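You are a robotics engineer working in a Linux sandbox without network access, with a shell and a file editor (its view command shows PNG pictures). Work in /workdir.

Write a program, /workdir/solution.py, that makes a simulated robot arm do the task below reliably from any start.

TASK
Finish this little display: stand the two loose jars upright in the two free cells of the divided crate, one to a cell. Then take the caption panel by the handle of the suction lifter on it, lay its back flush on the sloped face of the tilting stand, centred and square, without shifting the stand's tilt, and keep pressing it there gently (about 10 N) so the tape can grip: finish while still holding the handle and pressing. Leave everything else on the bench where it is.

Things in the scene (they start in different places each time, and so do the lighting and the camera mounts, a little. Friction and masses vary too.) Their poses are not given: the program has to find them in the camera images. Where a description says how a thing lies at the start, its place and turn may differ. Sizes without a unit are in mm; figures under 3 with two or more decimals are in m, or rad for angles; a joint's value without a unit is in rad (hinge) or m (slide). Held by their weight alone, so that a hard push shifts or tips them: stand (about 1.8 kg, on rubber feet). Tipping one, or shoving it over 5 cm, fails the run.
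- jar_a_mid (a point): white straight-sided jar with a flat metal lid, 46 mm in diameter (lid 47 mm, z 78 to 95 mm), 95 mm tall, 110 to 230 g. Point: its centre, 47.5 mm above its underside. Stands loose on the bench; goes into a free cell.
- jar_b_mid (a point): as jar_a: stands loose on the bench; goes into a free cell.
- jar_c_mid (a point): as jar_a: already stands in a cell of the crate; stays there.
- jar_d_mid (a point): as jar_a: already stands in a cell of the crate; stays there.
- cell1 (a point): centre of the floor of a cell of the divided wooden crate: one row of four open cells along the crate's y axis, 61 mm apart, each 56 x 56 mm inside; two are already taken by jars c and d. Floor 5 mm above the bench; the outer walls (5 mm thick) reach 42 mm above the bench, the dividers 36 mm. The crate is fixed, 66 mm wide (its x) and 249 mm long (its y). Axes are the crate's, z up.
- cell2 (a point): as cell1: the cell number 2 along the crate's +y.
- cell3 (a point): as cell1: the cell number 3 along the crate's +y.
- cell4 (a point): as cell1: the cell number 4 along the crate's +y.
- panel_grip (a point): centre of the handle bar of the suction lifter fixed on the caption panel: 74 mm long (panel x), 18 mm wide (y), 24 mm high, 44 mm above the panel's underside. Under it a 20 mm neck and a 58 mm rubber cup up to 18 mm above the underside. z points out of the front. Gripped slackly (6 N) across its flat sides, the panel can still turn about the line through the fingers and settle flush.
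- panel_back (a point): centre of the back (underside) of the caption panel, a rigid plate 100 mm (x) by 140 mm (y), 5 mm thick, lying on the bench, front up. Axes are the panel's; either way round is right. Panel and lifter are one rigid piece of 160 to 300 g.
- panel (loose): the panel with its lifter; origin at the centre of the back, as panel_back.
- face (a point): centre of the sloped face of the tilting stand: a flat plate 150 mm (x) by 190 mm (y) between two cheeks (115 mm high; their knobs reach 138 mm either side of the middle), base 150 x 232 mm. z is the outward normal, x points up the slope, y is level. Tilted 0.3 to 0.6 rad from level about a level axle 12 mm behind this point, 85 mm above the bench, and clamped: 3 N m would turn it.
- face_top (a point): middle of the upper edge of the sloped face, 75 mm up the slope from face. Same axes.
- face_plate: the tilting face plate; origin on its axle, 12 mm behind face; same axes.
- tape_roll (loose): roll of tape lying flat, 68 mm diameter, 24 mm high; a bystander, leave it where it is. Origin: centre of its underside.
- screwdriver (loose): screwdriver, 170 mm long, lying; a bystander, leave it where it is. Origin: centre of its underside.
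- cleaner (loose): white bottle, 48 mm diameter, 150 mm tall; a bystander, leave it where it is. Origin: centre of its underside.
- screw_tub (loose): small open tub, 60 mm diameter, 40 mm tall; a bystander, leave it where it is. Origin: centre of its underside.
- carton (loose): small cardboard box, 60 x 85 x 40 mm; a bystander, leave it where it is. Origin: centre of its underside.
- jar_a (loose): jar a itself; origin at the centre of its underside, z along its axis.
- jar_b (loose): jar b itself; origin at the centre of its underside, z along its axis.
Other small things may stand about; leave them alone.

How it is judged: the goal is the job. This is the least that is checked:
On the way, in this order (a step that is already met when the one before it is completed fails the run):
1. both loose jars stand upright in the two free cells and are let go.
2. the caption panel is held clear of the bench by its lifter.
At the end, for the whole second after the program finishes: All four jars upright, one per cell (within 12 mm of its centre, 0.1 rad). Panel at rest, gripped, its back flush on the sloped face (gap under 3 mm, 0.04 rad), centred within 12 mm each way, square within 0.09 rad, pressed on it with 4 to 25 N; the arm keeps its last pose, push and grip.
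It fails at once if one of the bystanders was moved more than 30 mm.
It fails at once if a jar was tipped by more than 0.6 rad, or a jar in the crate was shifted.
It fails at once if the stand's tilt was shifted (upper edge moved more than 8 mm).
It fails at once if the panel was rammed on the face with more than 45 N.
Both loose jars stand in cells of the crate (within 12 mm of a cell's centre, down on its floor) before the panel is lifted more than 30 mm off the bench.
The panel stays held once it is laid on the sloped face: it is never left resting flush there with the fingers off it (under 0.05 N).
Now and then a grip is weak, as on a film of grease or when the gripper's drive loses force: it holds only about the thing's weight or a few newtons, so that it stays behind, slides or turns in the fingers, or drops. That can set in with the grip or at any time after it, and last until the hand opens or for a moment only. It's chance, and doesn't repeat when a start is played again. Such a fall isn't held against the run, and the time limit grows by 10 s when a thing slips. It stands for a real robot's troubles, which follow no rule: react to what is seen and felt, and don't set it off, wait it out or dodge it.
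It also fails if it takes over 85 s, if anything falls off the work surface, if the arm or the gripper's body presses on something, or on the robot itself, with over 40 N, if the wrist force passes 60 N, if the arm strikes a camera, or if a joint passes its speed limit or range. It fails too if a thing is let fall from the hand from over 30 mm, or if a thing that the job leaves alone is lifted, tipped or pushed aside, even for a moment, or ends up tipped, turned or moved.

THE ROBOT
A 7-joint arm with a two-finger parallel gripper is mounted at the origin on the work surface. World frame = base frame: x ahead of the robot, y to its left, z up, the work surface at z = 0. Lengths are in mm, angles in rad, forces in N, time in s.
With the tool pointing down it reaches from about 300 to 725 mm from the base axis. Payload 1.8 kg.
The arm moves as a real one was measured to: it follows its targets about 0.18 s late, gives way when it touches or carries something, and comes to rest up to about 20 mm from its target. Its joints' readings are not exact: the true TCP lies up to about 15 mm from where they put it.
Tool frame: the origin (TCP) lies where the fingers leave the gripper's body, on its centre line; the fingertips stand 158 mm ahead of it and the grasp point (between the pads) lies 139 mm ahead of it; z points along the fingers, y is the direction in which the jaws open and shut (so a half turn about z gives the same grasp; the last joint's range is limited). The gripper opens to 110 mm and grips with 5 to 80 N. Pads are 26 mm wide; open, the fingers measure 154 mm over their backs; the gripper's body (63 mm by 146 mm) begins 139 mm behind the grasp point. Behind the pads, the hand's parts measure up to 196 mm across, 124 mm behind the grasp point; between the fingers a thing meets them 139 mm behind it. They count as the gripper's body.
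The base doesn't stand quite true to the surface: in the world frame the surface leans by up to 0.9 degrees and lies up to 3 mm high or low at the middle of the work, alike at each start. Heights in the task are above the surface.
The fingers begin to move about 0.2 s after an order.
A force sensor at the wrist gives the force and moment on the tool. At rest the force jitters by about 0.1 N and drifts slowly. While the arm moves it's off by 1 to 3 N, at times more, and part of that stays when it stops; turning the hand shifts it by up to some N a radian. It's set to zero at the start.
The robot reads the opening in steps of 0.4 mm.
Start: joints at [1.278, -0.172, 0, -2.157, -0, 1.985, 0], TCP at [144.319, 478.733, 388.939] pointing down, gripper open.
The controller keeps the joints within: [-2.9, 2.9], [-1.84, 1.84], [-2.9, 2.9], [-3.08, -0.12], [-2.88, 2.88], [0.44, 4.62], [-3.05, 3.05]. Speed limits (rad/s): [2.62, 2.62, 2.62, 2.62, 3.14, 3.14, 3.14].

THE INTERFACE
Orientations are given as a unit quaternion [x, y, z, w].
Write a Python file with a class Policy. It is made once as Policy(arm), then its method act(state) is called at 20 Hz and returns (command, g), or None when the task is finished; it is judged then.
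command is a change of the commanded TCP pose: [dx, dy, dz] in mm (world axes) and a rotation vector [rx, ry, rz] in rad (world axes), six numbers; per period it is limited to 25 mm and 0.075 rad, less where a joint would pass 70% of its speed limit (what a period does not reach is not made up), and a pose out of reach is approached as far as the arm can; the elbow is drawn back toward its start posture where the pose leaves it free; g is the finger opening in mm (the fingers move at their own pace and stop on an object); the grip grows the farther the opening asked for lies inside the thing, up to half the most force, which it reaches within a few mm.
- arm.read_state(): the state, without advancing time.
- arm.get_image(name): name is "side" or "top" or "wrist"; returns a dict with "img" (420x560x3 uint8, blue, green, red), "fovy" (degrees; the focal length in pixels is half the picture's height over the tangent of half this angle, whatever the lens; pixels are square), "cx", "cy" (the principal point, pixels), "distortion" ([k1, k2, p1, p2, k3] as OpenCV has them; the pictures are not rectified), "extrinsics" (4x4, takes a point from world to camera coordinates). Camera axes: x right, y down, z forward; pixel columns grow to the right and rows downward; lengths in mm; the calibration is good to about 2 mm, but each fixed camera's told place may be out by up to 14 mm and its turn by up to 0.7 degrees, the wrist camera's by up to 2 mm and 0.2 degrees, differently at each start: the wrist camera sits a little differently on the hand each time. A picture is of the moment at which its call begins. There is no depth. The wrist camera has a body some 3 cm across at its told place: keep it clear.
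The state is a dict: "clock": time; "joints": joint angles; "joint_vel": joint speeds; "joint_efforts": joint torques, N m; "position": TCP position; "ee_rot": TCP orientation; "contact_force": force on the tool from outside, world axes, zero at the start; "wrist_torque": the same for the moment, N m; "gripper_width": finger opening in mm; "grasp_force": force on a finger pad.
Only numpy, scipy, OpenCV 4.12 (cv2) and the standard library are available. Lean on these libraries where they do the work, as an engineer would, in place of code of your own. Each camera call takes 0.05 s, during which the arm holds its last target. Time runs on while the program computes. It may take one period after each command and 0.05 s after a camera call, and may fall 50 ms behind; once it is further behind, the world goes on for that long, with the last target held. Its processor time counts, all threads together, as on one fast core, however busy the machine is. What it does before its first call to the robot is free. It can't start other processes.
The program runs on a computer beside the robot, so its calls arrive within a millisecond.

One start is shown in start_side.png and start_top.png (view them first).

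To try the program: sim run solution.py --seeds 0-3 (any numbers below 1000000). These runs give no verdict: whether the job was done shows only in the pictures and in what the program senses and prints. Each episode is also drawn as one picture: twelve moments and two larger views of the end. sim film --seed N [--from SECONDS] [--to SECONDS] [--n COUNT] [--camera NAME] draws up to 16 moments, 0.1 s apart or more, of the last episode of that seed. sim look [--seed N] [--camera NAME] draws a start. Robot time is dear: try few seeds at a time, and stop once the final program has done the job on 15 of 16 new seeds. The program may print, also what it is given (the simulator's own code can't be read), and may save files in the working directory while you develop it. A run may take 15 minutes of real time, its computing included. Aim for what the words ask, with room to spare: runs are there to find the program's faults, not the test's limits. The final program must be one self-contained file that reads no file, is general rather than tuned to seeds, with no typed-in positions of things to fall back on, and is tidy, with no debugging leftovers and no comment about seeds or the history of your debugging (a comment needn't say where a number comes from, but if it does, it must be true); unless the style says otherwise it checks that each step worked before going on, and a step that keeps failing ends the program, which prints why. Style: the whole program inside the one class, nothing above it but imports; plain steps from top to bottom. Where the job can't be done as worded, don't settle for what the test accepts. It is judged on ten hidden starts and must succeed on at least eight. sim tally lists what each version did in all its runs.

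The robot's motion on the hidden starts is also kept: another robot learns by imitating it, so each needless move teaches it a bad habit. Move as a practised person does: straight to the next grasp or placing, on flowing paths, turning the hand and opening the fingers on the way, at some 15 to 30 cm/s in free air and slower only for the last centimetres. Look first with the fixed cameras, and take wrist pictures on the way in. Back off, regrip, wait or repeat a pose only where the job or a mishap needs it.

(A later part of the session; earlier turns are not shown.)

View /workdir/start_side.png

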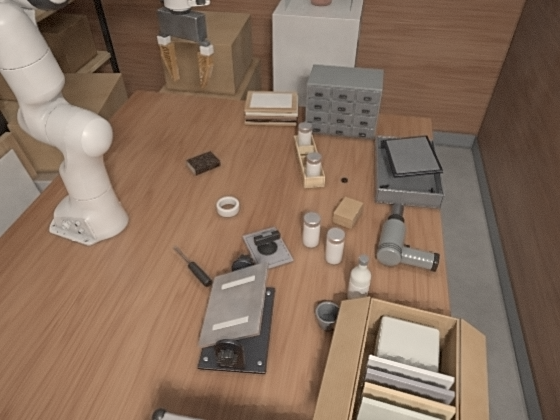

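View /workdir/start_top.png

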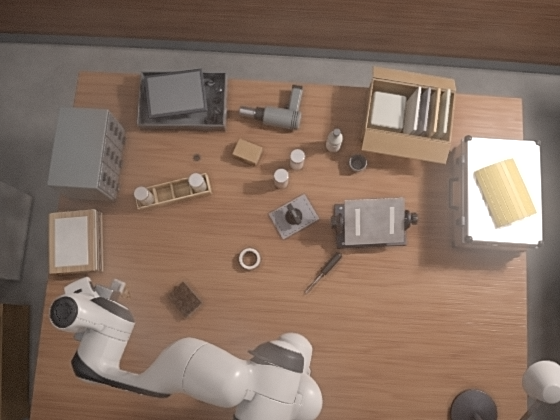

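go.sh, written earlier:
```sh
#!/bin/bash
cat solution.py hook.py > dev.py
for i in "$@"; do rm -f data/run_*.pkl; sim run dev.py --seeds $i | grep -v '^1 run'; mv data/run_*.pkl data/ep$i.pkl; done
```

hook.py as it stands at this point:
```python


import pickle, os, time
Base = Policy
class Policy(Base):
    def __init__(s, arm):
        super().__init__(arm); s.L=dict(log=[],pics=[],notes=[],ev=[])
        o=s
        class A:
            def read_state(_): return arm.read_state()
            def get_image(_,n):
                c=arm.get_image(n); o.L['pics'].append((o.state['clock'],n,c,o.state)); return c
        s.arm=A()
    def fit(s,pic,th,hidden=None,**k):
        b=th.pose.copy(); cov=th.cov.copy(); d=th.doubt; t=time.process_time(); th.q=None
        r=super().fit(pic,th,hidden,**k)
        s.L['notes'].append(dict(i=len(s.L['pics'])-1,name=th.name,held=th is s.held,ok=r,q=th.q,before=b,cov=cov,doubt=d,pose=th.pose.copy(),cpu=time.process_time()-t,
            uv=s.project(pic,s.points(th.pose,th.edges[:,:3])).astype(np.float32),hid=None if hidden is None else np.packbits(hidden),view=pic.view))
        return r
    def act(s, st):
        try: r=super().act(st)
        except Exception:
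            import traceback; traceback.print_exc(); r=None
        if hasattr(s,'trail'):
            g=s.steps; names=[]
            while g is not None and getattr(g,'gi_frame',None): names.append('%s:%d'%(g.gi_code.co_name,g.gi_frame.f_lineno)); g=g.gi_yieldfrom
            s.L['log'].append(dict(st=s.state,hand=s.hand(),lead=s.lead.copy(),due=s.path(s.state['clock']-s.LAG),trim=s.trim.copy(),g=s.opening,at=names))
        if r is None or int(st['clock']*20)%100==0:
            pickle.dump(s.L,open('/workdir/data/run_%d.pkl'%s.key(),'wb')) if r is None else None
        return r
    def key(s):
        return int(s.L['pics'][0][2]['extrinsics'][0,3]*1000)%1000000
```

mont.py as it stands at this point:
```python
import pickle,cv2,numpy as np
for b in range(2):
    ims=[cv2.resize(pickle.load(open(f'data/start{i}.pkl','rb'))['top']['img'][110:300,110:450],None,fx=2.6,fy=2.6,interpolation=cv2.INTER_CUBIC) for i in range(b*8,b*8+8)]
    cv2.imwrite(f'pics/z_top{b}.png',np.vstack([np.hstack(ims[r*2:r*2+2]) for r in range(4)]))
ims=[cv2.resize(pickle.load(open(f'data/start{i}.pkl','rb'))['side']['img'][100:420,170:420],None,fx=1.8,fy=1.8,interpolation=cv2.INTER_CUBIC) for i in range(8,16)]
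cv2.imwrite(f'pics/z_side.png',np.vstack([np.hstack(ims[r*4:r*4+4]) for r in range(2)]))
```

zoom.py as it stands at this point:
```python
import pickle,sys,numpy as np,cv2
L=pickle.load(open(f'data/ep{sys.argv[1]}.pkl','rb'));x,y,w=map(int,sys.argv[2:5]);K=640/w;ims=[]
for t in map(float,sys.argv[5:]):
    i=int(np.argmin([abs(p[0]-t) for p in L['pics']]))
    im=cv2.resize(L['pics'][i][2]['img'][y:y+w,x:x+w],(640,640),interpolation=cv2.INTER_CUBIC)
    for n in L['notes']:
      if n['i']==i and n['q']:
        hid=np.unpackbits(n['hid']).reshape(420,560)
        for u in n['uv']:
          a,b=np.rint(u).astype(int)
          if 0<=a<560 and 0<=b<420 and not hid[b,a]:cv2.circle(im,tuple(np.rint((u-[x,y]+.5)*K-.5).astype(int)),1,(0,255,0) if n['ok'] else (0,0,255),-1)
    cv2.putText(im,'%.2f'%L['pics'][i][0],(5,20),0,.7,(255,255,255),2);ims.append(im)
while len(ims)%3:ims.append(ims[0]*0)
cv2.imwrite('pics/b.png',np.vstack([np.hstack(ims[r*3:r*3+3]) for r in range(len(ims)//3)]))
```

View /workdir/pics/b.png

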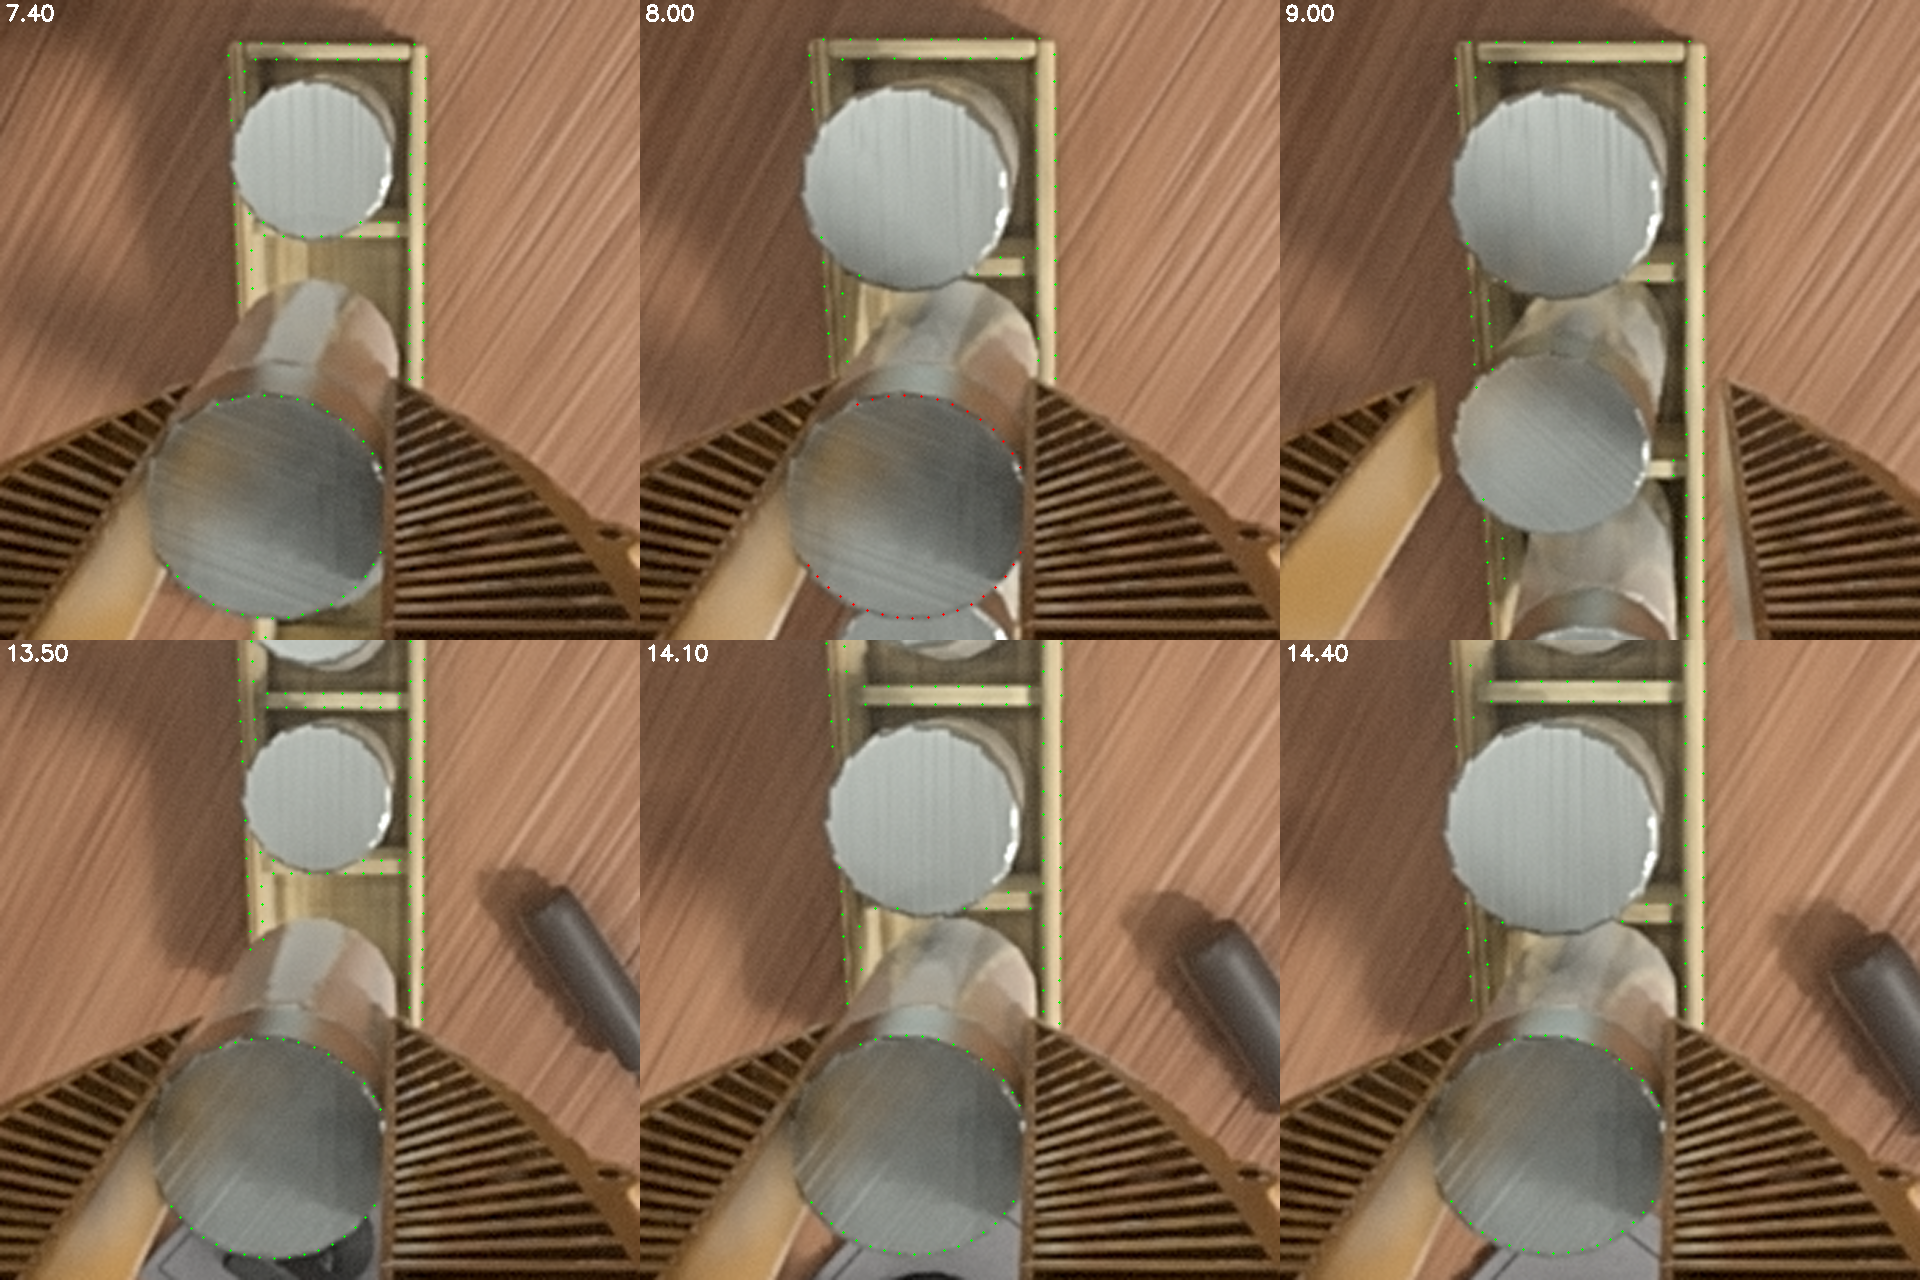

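```bash
cd /workdir; python3 - <<'E'
h=open('hook.py').read()
i=h.index("        if r is None or");j=h.index("        return r\n    def key")
h=h[:i]+"""        if r is None:
            for p in s.L['pics']: p[2]['img']=cv2.imencode('.jpg',p[2]['img'],[cv2.IMWRITE_JPEG_QUALITY,97,cv2.IMWRITE_JPEG_SAMPLING_FACTOR,cv2.IMWRITE_JPEG_SAMPLING_FACTOR_444])[1]
            pickle.dump(s.L,open('/workdir/data/run_%d.pkl'%s.key(),'wb'))
"""+h[j:]
h=h.replace("class Policy(Base):","np.set_printoptions(suppress=True,linewidth=200)\nclass Policy(Base):")
open('hook.py','w').write(h)
open('ld.py','w').write('''import pickle,cv2
def load(s):
    L=pickle.load(open(f'data/ep{s}.pkl','rb'))
    for p in L['pics']:p[2]['img']=cv2.imdecode(p[2]['img'],1)
    return L
''')
for f in('show.py','zoom.py'):
    t=open(f).read().replace("L=pickle.load(open(f'data/ep{sys.argv[1]}.pkl','rb'))","from ld import load;L=load(sys.argv[1])");open(f,'w').write(t)
E
./go.sh 2; python3 show.py 2 n 2 40 | awk '$1<9.5||$1>19' ; python3 show.py 2 l 23 40 | cut -c1-140; python3 show.py 2 p
```

View /workdir/pics/a.png

```text
seed 2: ran (36.36 s, 0.61 s of it while the program computed)
  peaks (forces smoothed over 0.04 s; joint_speed as a share of its limit): {'wrist_N': 8.81, 'joint_speed': 0.28}
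  printed:
    set down 10.6083 True [-0.19  -2.719 -0.524  0.    -0.001 -0.004] [-0.9 -0.9  4.2]
    set down 19.4583 True [-0.586 -0.853  0.721 -0.    -0.001  0.002] [-1.8 -1.2  5.8]
    pressed 9.914718884654699 [ 1.236 -3.716  0.641 -0.002  0.006 -0.035]
    Done: the jars stand in the crate and the panel is pressed on the stand
seed 2 drawn, picture: /workdir/pics/film_23_2.png
3.21 jar      ok  537.0  -39.5   97.5    0.0   -0.0   -0.0 32/32 d48
3.21 panel    ok  426.3  -67.6   -2.0  296.6  -16.7  -16.1 183/194 d22
3.51 jar      ok  536.4  -41.2   96.5   -0.0   -0.0   -0.0 45/48 d8
3.51 panel    ok  425.1  -68.8   -2.9  297.2  -17.6  -21.9 164/179 d8
3.81 jar      ok  535.5  -42.1   95.2    0.0   -0.0   -0.0 48/48 d8
3.81 jar      ok  569.1 -175.7   97.8   -0.0   -0.0   -0.0 44/48 d22
3.81 panel    ok  423.3  -69.2   -3.8  298.6  -12.3  -31.4 203/214 d8
4.11 jar      ok  534.7  -41.0   94.0    0.0   -0.0   -0.0 44/48 d6
4.11 jar      ok  568.5 -174.7   96.6   -0.0   -0.0   -0.0 41/48 d6
4.11 panel    ok  422.5  -68.0   -4.3  299.7  -10.3  -34.5 201/214 d6
4.41 jar      ok  534.3  -39.7   92.7    0.0   -0.0   -0.0 37/44 d6
4.41 jar      ok  568.4 -174.1   96.2   -0.0   -0.0   -0.0 37/48 d6
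4.41 panel    ok  422.5  -67.2   -4.2  300.4   -9.7  -35.1 175/185 d6
5.26 jar    H ok   -0.7   -1.3   29.6    0.0    2.6   -0.0 25/27 d4
5.26 jar      ok  533.6  -38.2   92.8    0.0   -0.0   -0.0 23/26 d8
5.26 panel    ok  422.2  -66.0   -3.7  301.6   -9.7  -34.6 115/122 d8
5.56 jar    H ok   -0.6   -1.3   29.9    0.0    2.2   -0.0 24/26 d4
5.56 jar      ok  533.6  -38.3   92.6    0.0   -0.0   -0.0 24/26 d6
5.56 panel    ok  422.4  -66.1   -3.4  302.1   -9.5  -34.7 125/129 d6
5.86 jar    H ok   -0.7   -1.3   29.7    0.0    2.5   -0.0 21/26 d4
5.86 jar      ok  534.4  -39.7   93.1    0.0   -0.0   -0.0 40/44 d8
5.86 panel    ok  422.9  -67.4   -2.8  301.8   -8.6  -35.2 182/191 d8
6.16 jar    H ok   -0.6   -1.3   29.9    0.0    3.4   -0.0 25/26 d4
6.16 jar      ok  534.9  -41.1   93.9    0.0   -0.0   -0.0 47/48 d8
6.16 panel    ok  423.1  -68.5   -3.5  300.6   -9.4  -35.9 201/214 d8
6.46 jar    H ok   -0.5   -1.4   30.2    0.0    3.4   -0.0 22/26 d4
6.46 jar      ok  535.8  -40.7   94.7    0.0   -0.0   -0.0 43/48 d8
6.46 panel    ok  424.2  -68.2   -3.5  299.7  -10.1  -36.3 206/214 d8
6.76 jar    H ok   -0.3   -1.3   30.4    0.0    3.3   -0.0 22/26 d4
6.76 panel    ok  425.0  -67.5   -3.5  299.7   -9.8  -36.1 109/114 d8
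7.06 jar    H ok   -0.2   -1.4   30.4    0.0    2.7   -0.0 21/26 d4
7.06 panel    ok  425.7  -67.2   -2.5  299.6  -10.6  -37.9 43/47 d8
7.36 jar    H ok   -0.2   -1.4   30.4    0.0    3.5   -0.0 22/26 d4
7.36 panel    ok  426.6  -67.1   -2.8  300.0  -11.0  -38.5 80/104 d8
7.66 jar    H ok   -0.2   -1.5   30.4    0.0    3.6   -0.0 21/26 d4
7.66 panel    ok  427.3  -66.8   -2.3  300.7  -10.5  -38.5 119/151 d8
7.96 jar    H ok   -0.3   -1.5   30.4    0.0    3.8   -0.0 23/26 d4
7.96 crate    ok  491.8  425.8   -4.8  -58.0   -7.9   -2.8 111/115 d22
8.26 jar    H ok   -0.3   -1.5   30.4    0.0    3.6   -0.0 25/26 d4
8.26 crate    ok  492.3  426.5   -5.6  -56.5  -10.3   -7.6 125/136 d8
8.56 jar    H ok   -0.3   -1.5   30.3    0.0    3.7   -0.0 22/27 d4
8.56 crate    ok  492.6  427.0   -4.9  -56.2  -14.3  -10.0 88/95 d8
8.86 jar    H ok   -0.4   -1.6   30.2    0.0    3.8   -0.0 25/27 d4
8.86 crate    ok  492.2  427.0   -4.9  -56.0  -15.7  -11.0 59/63 d6
9.16 jar    H ok   -0.5   -1.6   30.1    0.0    3.9   -0.0 25/27 d4
9.16 crate    ok  491.3  427.2   -5.0  -56.2  -19.1  -12.2 60/63 d6
9.46 jar    H ok   -0.5   -1.6   29.9    0.0    3.8   -0.0 24/27 d4
9.46 crate    ok  490.6  428.1   -5.4  -55.7  -21.4   -9.5 64/68 d6
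19.26 jar    H ok    0.3   -2.0   26.0   -0.0   -8.7   -0.0 23/26 d4
19.26 crate    ok  490.2  428.6   -5.1  -51.9  -55.7   -9.5 65/75 d6
19.56 crate    ok  489.8  428.7   -5.1  -51.7  -56.8   -8.6 60/73 d6
21.66 panel    ok  424.7  -67.1   -1.5  299.0  -14.8  -36.3 55/58 d10
21.96 panel    ok  423.6  -67.2   -1.4  298.3  -14.4  -37.3 152/160 d8
22.26 panel    ok  422.6  -67.2   -1.6  297.8  -15.2  -38.1 168/179 d8
22.26 stand    ok  423.5 -335.5  108.8 -241.0 -545.7  -30.8 90/103 d22
22.56 panel    ok  422.2  -65.8   -2.2  299.7  -14.8  -39.6 160/175 d6
22.56 stand    ok  423.6 -334.7  108.0 -239.3 -546.9  -33.1 79/96 d6
22.86 panel    ok  421.8  -64.4   -2.6  301.7  -14.6  -39.2 150/162 d6
22.86 stand    ok  424.2 -333.2  107.6 -237.5 -547.3  -34.7 59/68 d6
23.16 panel    ok  421.6  -63.3   -2.3  302.6  -14.2  -39.8 140/153 d6
23.16 stand    ok  424.4 -332.8  107.0 -237.0 -548.5  -35.9 28/41 d6
23.91 panel  H ok    0.9   -1.0  -45.5    2.2   -0.7   -2.3 134/145 d4
24.21 panel  H ok    1.1   -1.1  -45.4    2.5   -2.2   -6.9 128/145 d4
24.51 panel  H ok    0.9   -1.1  -45.5    2.4    1.6  -13.5 128/145 d4
24.51 stand    ok  423.8 -333.8  108.1 -235.6 -549.6  -36.9 43/57 d6
24.81 panel  H ok    0.9   -1.1  -45.6    3.1    0.7  -18.9 126/145 d4
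24.81 stand    ok  422.6 -336.1  109.5 -237.6 -550.0  -34.9 91/111 d8
25.11 panel  H ok    0.9   -1.1  -45.4    3.8   -0.2  -24.9 125/145 d4
25.11 stand    ok  420.5 -339.4  106.5 -244.7 -547.0  -31.1 125/152 d8
25.41 panel  H ok    1.1   -1.1  -45.5    4.3   -1.8  -28.2 125/145 d4
25.41 stand    ok  418.4 -340.8  101.8 -253.9 -538.4  -28.3 118/141 d8
25.71 panel  H ok    1.2   -1.1  -45.4    4.1   -6.4  -25.7 125/145 d4
25.71 stand    ok  417.1 -340.7   99.5 -258.2 -532.7  -30.4 104/122 d8
26.01 panel  H ok    1.1   -1.2  -45.3    4.0   -5.3  -18.3 115/145 d4
26.01 stand    ok  417.4 -339.7   96.4 -259.3 -531.6  -32.2 75/78 d8
26.31 panel  H ok    1.0   -1.2  -45.4    4.0   -4.3  -10.8 120/145 d4
26.31 stand    ok  418.0 -338.9   95.6 -259.7 -530.8  -33.1 74/75 d6
26.61 panel  H ok    1.1   -1.2  -45.6    3.9   -5.3  -13.8 116/145 d4
26.61 stand    ok  418.2 -338.0   96.8 -259.7 -527.0  -32.6 86/95 d6
26.91 panel  H ok    1.2   -1.2  -45.7    3.8   -5.9  -16.2 121/145 d4
26.91 stand    ok  418.1 -337.4   97.0 -259.4 -524.3  -31.2 83/102 d6
27.21 panel  H ok    1.2   -1.2  -45.6    3.7   -6.5  -16.5 120/145 d4
27.21 stand    ok  418.2 -337.2   97.2 -258.9 -522.3  -30.4 93/95 d6
27.51 panel  H ok    1.3   -1.4  -45.7    3.7  -10.7  -26.9 114/145 d4
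27.51 stand    ok  418.2 -337.2   97.3 -259.2 -520.4  -29.4 89/94 d6
27.81 panel  H ok    1.7   -1.6  -45.4    3.7  -18.1  -44.4 105/145 d4
27.81 stand    ok  418.1 -337.2   97.1 -259.0 -519.1  -28.7 89/93 d6
28.11 panel  H ok    1.7   -1.7  -45.1    3.8  -17.7  -44.1 101/145 d4
28.11 stand    ok  418.0 -337.1   97.2 -258.9 -518.0  -27.8 89/93 d6
28.41 panel  H ok    2.1   -1.9  -44.9    4.0  -21.5  -55.3 124/145 d4
28.41 stand    ok  418.0 -337.0   97.1 -258.9 -516.8  -27.0 82/92 d6
28.71 panel  H ok    2.3   -2.1  -44.8    4.1  -24.8  -61.9 106/145 d4
28.71 stand    ok  417.9 -337.0   97.0 -258.9 -515.9  -26.4 84/93 d6
29.01 panel  H ok    2.6   -2.3  -44.8    4.2  -30.9  -66.2 101/145 d4
29.01 stand    ok  418.1 -337.0   97.0 -258.8 -515.3  -25.9 84/94 d6
29.31 panel  H ok    2.7   -2.4  -44.6    4.2  -36.2  -69.6 107/145 d4
29.31 stand    ok  418.1 -337.1   97.0 -258.9 -514.5  -25.3 85/94 d6
29.61 panel  H ok    2.7   -2.4  -44.7    4.2  -39.2  -67.4 106/145 d4
29.61 stand    ok  418.0 -337.2   96.9 -258.8 -514.0  -24.7 84/94 d6
29.91 panel  H ok    2.7   -2.4  -44.6    4.3  -39.0  -64.4 106/145 d4
29.91 stand    ok  418.0 -337.2   97.0 -258.9 -513.4  -24.2 84/94 d6
30.21 panel  H ok    2.7   -2.5  -44.7    4.3  -40.5  -64.6 108/145 d4
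30.21 stand    ok  417.9 -337.2   97.0 -258.9 -512.9  -23.6 79/94 d6
30.51 panel  H ok    2.6   -2.5  -44.7    4.3  -36.9  -62.1 105/146 d4
30.51 stand    ok  417.9 -337.3   97.0 -259.0 -512.5  -23.0 93/94 d6
30.81 panel  H ok    2.5   -2.5  -44.8    4.4  -37.3  -58.2 106/146 d4
30.81 stand    ok  417.8 -337.4   97.0 -259.1 -512.1  -22.5 89/94 d6
31.11 panel  H ok    2.7   -2.5  -44.9    4.4  -39.8  -59.3 108/146 d4
31.11 stand    ok  417.8 -337.3   97.0 -259.1 -511.7  -22.0 78/94 d6
31.41 panel  H ok    2.7   -2.5  -44.9    4.5  -40.9  -58.3 107/146 d4
31.41 stand    ok  417.8 -337.4   97.0 -259.1 -511.4  -21.5 89/93 d6
31.71 panel  H ok    2.7   -2.5  -44.8    4.5  -41.2  -59.5 106/145 d4
31.71 stand    ok  417.8 -337.4   97.0 -259.2 -511.1  -21.0 82/94 d6
32.01 panel  H ok    2.7   -2.5  -44.8    4.5  -42.6  -61.3 107/145 d4
32.01 stand    ok  417.8 -337.5   96.9 -259.2 -510.7  -20.5 83/94 d6
32.31 panel  H ok    2.5   -2.5  -44.7    4.6  -38.5  -58.4 113/146 d4
32.31 stand    ok  417.7 -337.5   96.9 -259.2 -510.6  -19.9 83/94 d6
32.61 panel  H ok    2.7   -2.5  -44.8    4.6  -42.8  -58.2 103/146 d4
32.61 stand    ok  417.7 -337.5   97.0 -259.3 -510.2  -19.5 83/94 d6
32.91 panel  H ok    2.7   -2.5  -44.9    4.6  -44.0  -58.3 106/146 d4
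32.91 stand    ok  417.7 -337.5   96.9 -259.4 -509.9  -18.9 79/94 d6
33.21 panel  H ok    2.5   -2.5  -44.8    4.7  -39.2  -56.1 113/146 d4
33.21 stand    ok  417.7 -337.6   96.9 -259.4 -509.7  -18.4 82/93 d6
33.51 panel  H ok    2.5   -2.5  -44.8    4.8  -37.3  -57.3 112/146 d4
33.51 stand    ok  417.7 -337.6   97.0 -259.4 -509.5  -17.9 89/94 d6
33.81 panel  H ok    2.7   -2.6  -44.9    4.9  -40.9  -62.9 104/146 d4
33.81 stand    ok  417.7 -337.6   96.9 -259.4 -509.3  -17.4 81/93 d6
34.11 panel  H ok    2.8   -2.8  -44.7    4.9  -45.3  -71.0 107/146 d4
34.11 stand    ok  417.7 -337.7   97.0 -259.5 -509.0  -16.9 92/93 d6
34.41 panel  H ok    2.6   -3.0  -44.4    5.0  -39.4  -77.8 116/146 d4
34.41 stand    ok  417.6 -337.7   97.0 -259.4 -509.0  -16.4 91/92 d6
34.71 panel  H ok    2.6   -3.0  -44.4    5.1  -38.3  -74.4 114/146 d4
34.71 stand    ok  417.6 -337.7   96.9 -259.4 -508.8  -15.8 88/92 d6
34.81 panel  H ok    2.7   -3.1  -44.3    5.2  -40.6  -71.4 115/146 d4
34.81 stand    ok  417.6 -337.7   96.9 -259.4 -508.7  -15.3 88/92 d6
23.06   420   -62    94   298   -14   -40 |   -0.2    1.3    1.7    -2     1    -1 |   -1.2   -0.9   -0.2 | 50 49.9 0.0 pick:136 move:270
23.21   420   -62    78   298   -17   -40 |    0.2    1.2    1.6    -2    -2    -1 |   -0.5   -0.7   -0.0 | 50 49.9 0.0 pick:136 move:270
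23.31   420   -62    69   300   -15   -39 |   -0.4    1.2    1.7    -0    -0     1 |   -1.1   -0.9    0.1 | 50 49.9 0.0 pick:138 wait:277
23.41   420   -62    61   300   -16   -41 |   -0.1    0.9    2.5    -1    -1    -1 |   -0.7   -0.8   -0.2 | 50 49.9 0.0 pick:138 wait:277
23.51   421   -62    53   300   -16   -43 |    0.2    0.6    1.9    -2    -1    -3 |   -1.3   -1.1    0.4 | 6 49.9 0.0 pick:140 wait:277
23.61   421   -62    47   300   -14   -44 |    0.4    0.2    1.0    -2     0    -4 |   -0.4   -0.7   -0.0 | 6 49.9 0.0 pick:140 wait:277
23.71   420   -62    44   300   -10   -44 |   -0.4   -0.0    0.2    -2     4    -4 |   -1.5   -0.6   -0.7 | 6 49.9 0.0 pick:140 wait:277
23.81   420   -62    44   301   -10   -42 |   -0.5   -0.2    0.3    -2     4    -3 |   -1.7   -1.0    0.4 | 6 24.2 0.0 pick:140 wait:277
23.96   420   -62    44   301   -11   -41 |   -0.5   -0.3    0.4    -1     3    -1 |   -1.0   -0.8   -0.5 | 6 16.3 40.0 press_panel:188 move
24.06   420   -62    45   301   -10   -41 |   -0.7   -0.3    0.7    -1     4    -1 |   -0.8   -1.0   -2.3 | 6 16.3 40.0 press_panel:188 move
24.16   419   -62    48   301    -8   -40 |   -1.6   -0.1   -1.4    -1     6    -0 |   -1.0   -0.8   -3.5 | 6 16.3 40.0 press_panel:188 move
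24.31   419   -61    63   301    -5   -38 |   -1.5    0.3   -4.6    -2     9     2 |   -1.3   -1.2   -3.5 | 6 16.3 40.0 press_panel:188 move
24.41   421   -61    81   301    -8   -38 |    0.3    0.5   -7.0    -2     6     2 |   -1.6   -1.2   -4.2 | 6 16.3 40.0 press_panel:188 move
24.56   423   -61   122   300    -8   -38 |    2.1    0.6   -4.6    -3     6     2 |   -0.3   -2.5   -2.1 | 6 16.3 40.0 press_panel:189 move
24.66   425   -61   152   299   -17   -41 |    4.1    0.3   -0.6    -3    -3    -2 |    0.4   -0.5   -1.5 | 6 16.3 40.0 press_panel:189 move
24.76   423   -65   178   294   -25   -42 |    2.8   -0.8    1.2    -5    -7    -3 |    0.2    0.4   -1.9 | 6 16.3 40.0 press_panel:189 move
24.91   418   -79   205   265   -58   -44 |    1.2   -0.9    3.1    -4   -15    -8 |   -0.7    0.5   -0.9 | 6 16.3 40.0 press_panel:189 move
25.01   414   -94   215   236   -87   -43 |    1.7    0.3    3.3     2   -12   -11 |   -0.6    3.2   -1.4 | 6 16.3 40.0 press_panel:189 move
25.16   404  -134   220   161  -142   -34 |   -0.6   -3.7    3.3     2    -2   -10 |   -0.8    0.6   -1.9 | 6 16.3 40.0 press_panel:189 move
25.26   395  -162   220   113  -180   -28 |   -3.8   -6.8    1.5     6     6   -11 |   -1.4   -2.3   -3.8 | 6 16.3 40.0 press_panel:189 move
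25.36   388  -187   219    58  -225   -20 |   -4.6   -6.3   -0.3     4     7    -9 |   -2.8   -1.8   -2.5 | 6 16.3 40.0 press_panel:189 move
25.51   379  -222   220   -27  -299     1 |   -4.3   -3.6   -1.3    -2     0     1 |   -2.5   -2.8   -1.5 | 6 16.3 40.0 press_panel:189 move
25.61   374  -242   221   -76  -339    14 |   -3.9    1.5   -1.4     2     5     5 |   -1.7    0.4   -2.1 | 6 16.3 40.0 press_panel:190 move
25.76   367  -278   223  -157  -408    30 |   -1.2    2.9   -0.1     0    -3     8 |   -0.5   -2.3   -1.5 | 6 16.3 40.0 press_panel:190 move
25.86   361  -300   220  -197  -436    36 |   -2.6    1.8   -0.9     4     0     6 |   -3.0   -2.3   -2.6 | 6 16.3 40.0 press_panel:190 move
25.96   360  -315   216  -229  -458    43 |   -2.5    1.7   -1.6     3     1     7 |   -2.6   -2.3   -1.7 | 6 16.3 40.0 press_panel:190 move
26.11   361  -327   206  -253  -469    44 |   -2.5    0.5   -2.9     3     3     3 |   -2.5   -2.4   -2.0 | 6 16.3 40.0 press_panel:190 move
26.21   363  -330   198  -259  -466    42 |   -3.4   -0.7   -3.2    -1     7     1 |   -2.7   -0.7   -2.3 | 6 16.3 40.0 press_panel:190 move
26.36   371  -330   187  -260  -464    39 |   -0.9    0.1   -3.1    -1     6    -0 |   -1.8   -0.6   -2.7 | 6 16.3 40.0 press_panel:190 move
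26.46   375  -330   179  -259  -461    37 |   -0.3    0.8   -3.2     2     9    -2 |   -1.6   -1.1   -2.5 | 6 16.3 40.0 press_panel:195 move
26.56   379  -331   172  -261  -461    34 |   -0.3    0.6   -2.9     1     8    -2 |   -1.9   -1.1   -2.5 | 6 16.3 40.0 press_panel:195 move
26.71   383  -331   161  -263  -461    27 |   -1.1    0.0   -3.2     1     7    -2 |   -1.7   -0.8   -3.2 | 6 16.3 40.0 press_panel:195 move
26.81   385  -332   155  -264  -458    22 |   -1.8   -0.3   -3.4     1     9    -3 |   -2.6   -1.3   -1.9 | 6 16.3 40.0 press_panel:195 move
26.96   388  -332   148  -265  -458    17 |   -1.5   -1.0   -3.5     1     8    -5 |   -2.2   -0.9   -3.0 | 6 16.3 40.0 press_panel:195 move
27.06   389  -332   145  -265  -457    15 |   -1.8   -0.8   -4.0     2     9    -6 |   -1.9   -0.5   -2.6 | 6 16.3 40.0 press_panel:195 move
27.16   390  -332   143  -265  -458    16 |   -2.2   -0.4   -4.0     1     8    -5 |   -1.8   -0.6   -2.5 | 6 16.3 40.0 press_panel:195 move
27.31   391  -332   142  -266  -459    19 |   -2.4   -0.2   -2.5     1     6    -3 |   -2.2   -0.6   -2.4 | 6 16.3 40.0 press_panel:195 move
27.41   392  -333   141  -266  -460    20 |   -2.2   -0.5   -1.3     0     4    -2 |   -3.1   -0.6   -1.5 | 6 16.3 40.0 press_panel:195 move
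27.56   395  -334   140  -267  -465    21 |   -1.2   -1.6    1.1    -1    -2    -3 |   -4.5    0.1    0.9 | 6 16.3 40.0 press_panel:195 move
27.66   396  -335   140  -267  -468    21 |   -0.5   -2.5    2.0    -2    -5    -3 |   -5.4    0.6    2.3 | 6 16.3 40.0 fetch:101 press_pane
27.76   397  -335   140  -268  -468    21 |    0.0   -3.0    2.1    -2    -6    -3 |   -5.1    1.0    2.3 | 6 16.3 40.1 fetch:101 press_pane
27.91   396  -335   141  -266  -467    18 |   -0.2   -3.0    2.7     0    -5    -6 |   -3.9   -0.6    1.1 | 6 16.3 40.0 fetch:101 press_pane
28.01   396  -335   141  -265  -466    17 |   -0.4   -2.9    2.7     1    -4    -6 |   -3.3   -0.7    1.0 | 6 16.3 40.0 fetch:101 press_pane
28.16   396  -335   140  -265  -464    18 |   -0.5   -2.3    1.8     1    -2    -6 |   -4.0   -0.9    2.3 | 6 16.3 40.0 fetch:101 press_pane
28.26   396  -334   139  -268  -463    19 |   -0.3   -1.9    1.2    -2    -1    -4 |   -4.3   -0.9    3.5 | 6 16.3 40.1 fetch:101 press_pane
28.36   397  -334   139  -269  -464    21 |   -0.1   -1.6    0.9    -3    -1    -3 |   -4.9   -0.8    4.4 | 6 16.6 40.1 fetch:101 press_pane
28.51   396  -334   139  -266  -463    20 |   -0.3   -1.6    0.3    -1    -1    -4 |   -5.0   -0.4    5.1 | 6 16.6 40.1 fetch:101 press_pane
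28.61   396  -334   138  -266  -463    19 |   -0.3   -1.6    0.1    -0    -0    -5 |   -5.0   -0.4    5.2 | 6 16.6 40.1 fetch:101 press_pane
28.76   397  -334   138  -267  -463    20 |   -0.0   -1.4   -0.2    -1    -1    -4 |   -5.9    0.1    6.4 | 6 16.6 40.2 fetch:101 press_pane
28.86   397  -334   138  -266  -463    20 |   -0.1   -1.4   -0.5    -0    -1    -4 |   -5.9    0.4    6.9 | 6 16.6 40.2 fetch:101 press_pane
28.96   397  -334   138  -266  -464    19 |   -0.1   -1.4   -0.5    -0    -1    -5 |   -5.9    0.4    6.9 | 6 16.6 40.2 fetch:101 press_pane
29.11   397  -334   138  -267  -463    19 |    0.0   -1.4   -0.5    -1    -1    -5 |   -6.2    0.7    7.0 | 6 16.6 40.2 fetch:101 press_pane
29.21   397  -334   138  -266  -464    18 |    0.1   -1.4   -0.6    -0    -1    -5 |   -6.6    0.5    7.3 | 6 16.6 40.2 fetch:101 press_pane
29.36   397  -334   138  -266  -464    20 |   -0.1   -1.5   -0.5     0    -2    -4 |   -6.2    0.7    6.9 | 6 16.6 40.2 fetch:101 press_pane
29.46   397  -334   138  -266  -463    21 |   -0.2   -1.5   -0.3    -0    -1    -3 |   -6.2    0.6    6.6 | 6 16.6 40.2 fetch:101 press_pane
29.56   397  -334   138  -267  -463    20 |   -0.1   -1.5   -0.3    -1    -0    -4 |   -6.0    0.4    6.6 | 6 16.6 40.2 fetch:101 press_pane
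29.71   397  -334   138  -267  -464    20 |   -0.1   -1.5   -0.3    -1    -2    -4 |   -6.7    0.9    6.8 | 6 16.6 40.2 fetch:101 press_pane
29.81   396  -334   138  -266  -464    20 |   -0.3   -1.6   -0.3    -0    -2    -4 |   -6.1    0.5    6.3 | 11 16.6 40.2 fetch:101 press_pan
29.96   396  -334   138  -266  -463    21 |   -0.3   -1.6   -0.1    -0    -0    -3 |   -6.1    0.3    6.1 | 11 16.6 40.2 fetch:101 press_pan
30.06   397  -334   138  -268  -462    21 |   -0.2   -1.6   -0.1    -2     0    -3 |   -6.3    0.5    6.5 | 11 16.6 40.2 fetch:101 press_pan
30.16   397  -334   138  -267  -464    22 |   -0.2   -1.6   -0.2    -1    -1    -2 |   -6.9    1.0    6.7 | 11 16.6 40.2 fetch:101 press_pan
30.31   396  -334   138  -265  -464    21 |   -0.4   -1.7   -0.2     1    -1    -3 |   -5.8    0.4    6.1 | 11 16.6 40.2 fetch:101 press_pan
30.41   396  -334   138  -264  -463    20 |   -0.5   -1.7   -0.2     2    -0    -4 |   -6.0    0.7    6.2 | 11 16.6 40.2 fetch:101 press_pan
30.56   396  -334   138  -268  -463    22 |   -0.2   -1.6   -0.1    -2    -1    -2 |   -6.3    0.6    6.2 | 12 16.6 40.2 fetch:101 press_pan
30.66   396  -334   138  -268  -464    23 |   -0.3   -1.6   -0.1    -2    -2    -1 |   -6.5    0.8    6.4 | 12 16.6 40.2 fetch:101 press_pan
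30.76   396  -334   138  -267  -464    22 |   -0.4   -1.7   -0.1    -1    -1    -2 |   -5.8    0.6    5.9 | 12 16.6 40.2 fetch:101 press_pan
30.91   396  -334   138  -266  -462    21 |   -0.4   -1.7   -0.1    -0     0    -3 |   -6.1    0.6    6.3 | 12 16.6 40.2 fetch:101 press_pan
31.01   396  -334   138  -268  -463    22 |   -0.3   -1.6   -0.1    -2    -0    -2 |   -6.3    0.3    6.4 | 12 16.6 40.2 fetch:101 press_pan
31.16   396  -334   138  -266  -464    23 |   -0.5   -1.7   -0.2    -0    -2    -1 |   -6.0    0.6    6.2 | 12 16.6 40.2 fetch:101 press_pan
31.26   396  -334   138  -265  -463    22 |   -0.6   -1.8   -0.1     1    -1    -2 |   -5.8    0.6    6.0 | 13 16.6 40.2 fetch:101 press_pan
31.36   396  -334   138  -264  -462    21 |   -0.6   -1.8   -0.2     2     0    -3 |   -6.0    0.7    6.3 | 13 16.6 40.2 fetch:101 press_pan
31.51   396  -334   138  -269  -463    23 |   -0.4   -1.7   -0.1    -3    -1    -1 |   -6.2    0.9    6.4 | 13 16.6 40.2 fetch:101 press_pan
31.61   396  -334   138  -268  -464    23 |   -0.4   -1.7   -0.1    -2    -1    -1 |   -5.9    0.8    6.2 | 13 16.6 40.2 fetch:101 press_pan
31.76   396  -334   138  -267  -462    22 |   -0.5   -1.8   -0.1    -1     0    -1 |   -5.9    0.9    6.3 | 13 16.6 40.2 fetch:101 press_pan
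31.86   396  -334   138  -267  -462    22 |   -0.5   -1.7   -0.1    -1     1    -1 |   -6.1    1.0    6.4 | 13 16.6 40.2 fetch:101 press_pan
31.96   396  -334   138  -267  -463    23 |   -0.4   -1.7   -0.1    -1    -1    -1 |   -6.7    1.5    6.4 | 14 16.6 40.2 fetch:101 press_pan
32.11   396  -334   138  -266  -464    23 |   -0.6   -1.8   -0.1     0    -1    -1 |   -6.0    0.8    6.0 | 14 16.6 40.2 fetch:101 press_pan
32.21   396  -334   138  -265  -463    22 |   -0.7   -1.8   -0.1     1    -0    -2 |   -6.1    1.0    6.1 | 14 16.6 40.2 fetch:101 press_pan
32.36   396  -334   138  -267  -463    23 |   -0.5   -1.8   -0.1    -1    -0    -1 |   -6.2    1.1    6.5 | 14 16.6 40.2 fetch:101 press_pan
32.46   396  -334   138  -269  -463    24 |   -0.5   -1.8   -0.0    -3    -1     0 |   -6.5    1.0    6.5 | 14 16.6 40.2 fetch:101 press_pan
32.56   396  -334   138  -267  -463    23 |   -0.6   -1.8   -0.0    -1    -1    -1 |   -6.2    0.8    6.2 | 14 16.6 40.2 fetch:101 press_pan
32.71   396  -334   138  -266  -462    22 |   -0.6   -1.8   -0.1    -1     0    -2 |   -6.3    0.8    6.3 | 15 16.6 40.2 fetch:101 press_pan
32.81   396  -334   138  -267  -463    23 |   -0.5   -1.8   -0.0    -1    -0    -1 |   -6.4    0.8    6.3 | 15 16.6 40.2 fetch:101 press_pan
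32.96   396  -334   138  -266  -464    24 |   -0.7   -1.8   -0.0    -0    -1    -0 |   -6.2    0.8    6.2 | 15 16.6 40.2 fetch:101 press_pan
33.06   396  -334   138  -266  -463    23 |   -0.7   -1.9   -0.0     0    -0    -1 |   -6.1    0.8    6.3 | 15 16.6 40.2 fetch:101 press_pan
33.16   396  -334   138  -265  -462    22 |   -0.8   -1.9   -0.0     1     0    -2 |   -6.2    0.8    6.2 | 15 16.6 40.2 fetch:101 press_pan
33.31   396  -334   138  -268  -463    24 |   -0.6   -1.8    0.0    -2    -0    -0 |   -6.3    0.7    6.2 | 15 16.6 40.2 fetch:101 press_pan
33.41   396  -334   138  -268  -463    24 |   -0.6   -1.8    0.0    -2    -1    -0 |   -6.3    0.8    6.2 | 15 16.6 39.6 fetch:101 press_pan
33.56   396  -334   138  -267  -462    23 |   -0.7   -1.9    0.0    -1     0    -0 |   -6.0    0.8    6.2 | 16 16.6 36.6 fetch:101 press_pan
33.66   396  -334   138  -267  -462    24 |   -0.7   -1.8   -0.2    -1     1    -0 |   -5.7    0.4    6.0 | 16 16.6 33.9 fetch:101 press_pan
33.76   396  -334   138  -267  -462    24 |   -0.5   -1.7   -0.5    -1     1     0 |   -6.2    0.5    6.5 | 16 16.6 32.9 fetch:101 press_pan
33.91   396  -334   138  -266  -463    24 |   -0.5   -1.7   -0.6     0    -0     0 |   -5.7    0.2    6.0 | 16 17.0 28.8 fetch:101 press_pan
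34.01   396  -334   137  -265  -462    23 |   -0.5   -1.7   -0.8     1     1    -1 |   -5.3    0.3    5.9 | 16 17.0 26.3 fetch:101 press_pan
34.16   396  -334   137  -265  -461    23 |   -0.4   -1.5   -1.1     1     1    -1 |   -5.2    0.2    5.7 | 16 17.0 24.5 fetch:101 press_pan
34.26   396  -334   137  -267  -461    24 |   -0.3   -1.5   -1.4    -1     1     0 |   -5.2    0.3    6.1 | 17 17.4 22.9 fetch:101 press_pan
34.36   396  -334   137  -266  -462    24 |   -0.2   -1.5   -1.4    -0     0     1 |   -5.9    0.7    6.4 | 17 17.4 21.5 fetch:101 press_pan
34.51   396  -334   137  -265  -462    23 |   -0.2   -1.5   -1.5     1     1    -0 |   -5.2    0.3    6.4 | 17 17.4 18.0 fetch:101 press_pan
34.61   397  -334   137  -265  -461    23 |   -0.2   -1.5   -1.6     1     1    -1 |   -5.8    0.3    6.6 | 17 17.8 15.8 fetch:101 press_pan
34.76   397  -334   137  -267  -462    24 |   -0.2   -1.5   -1.6    -1     0     0 |   -5.8    0.4    6.5 | 17 17.8 14.0 fetch:101 press_pan
```

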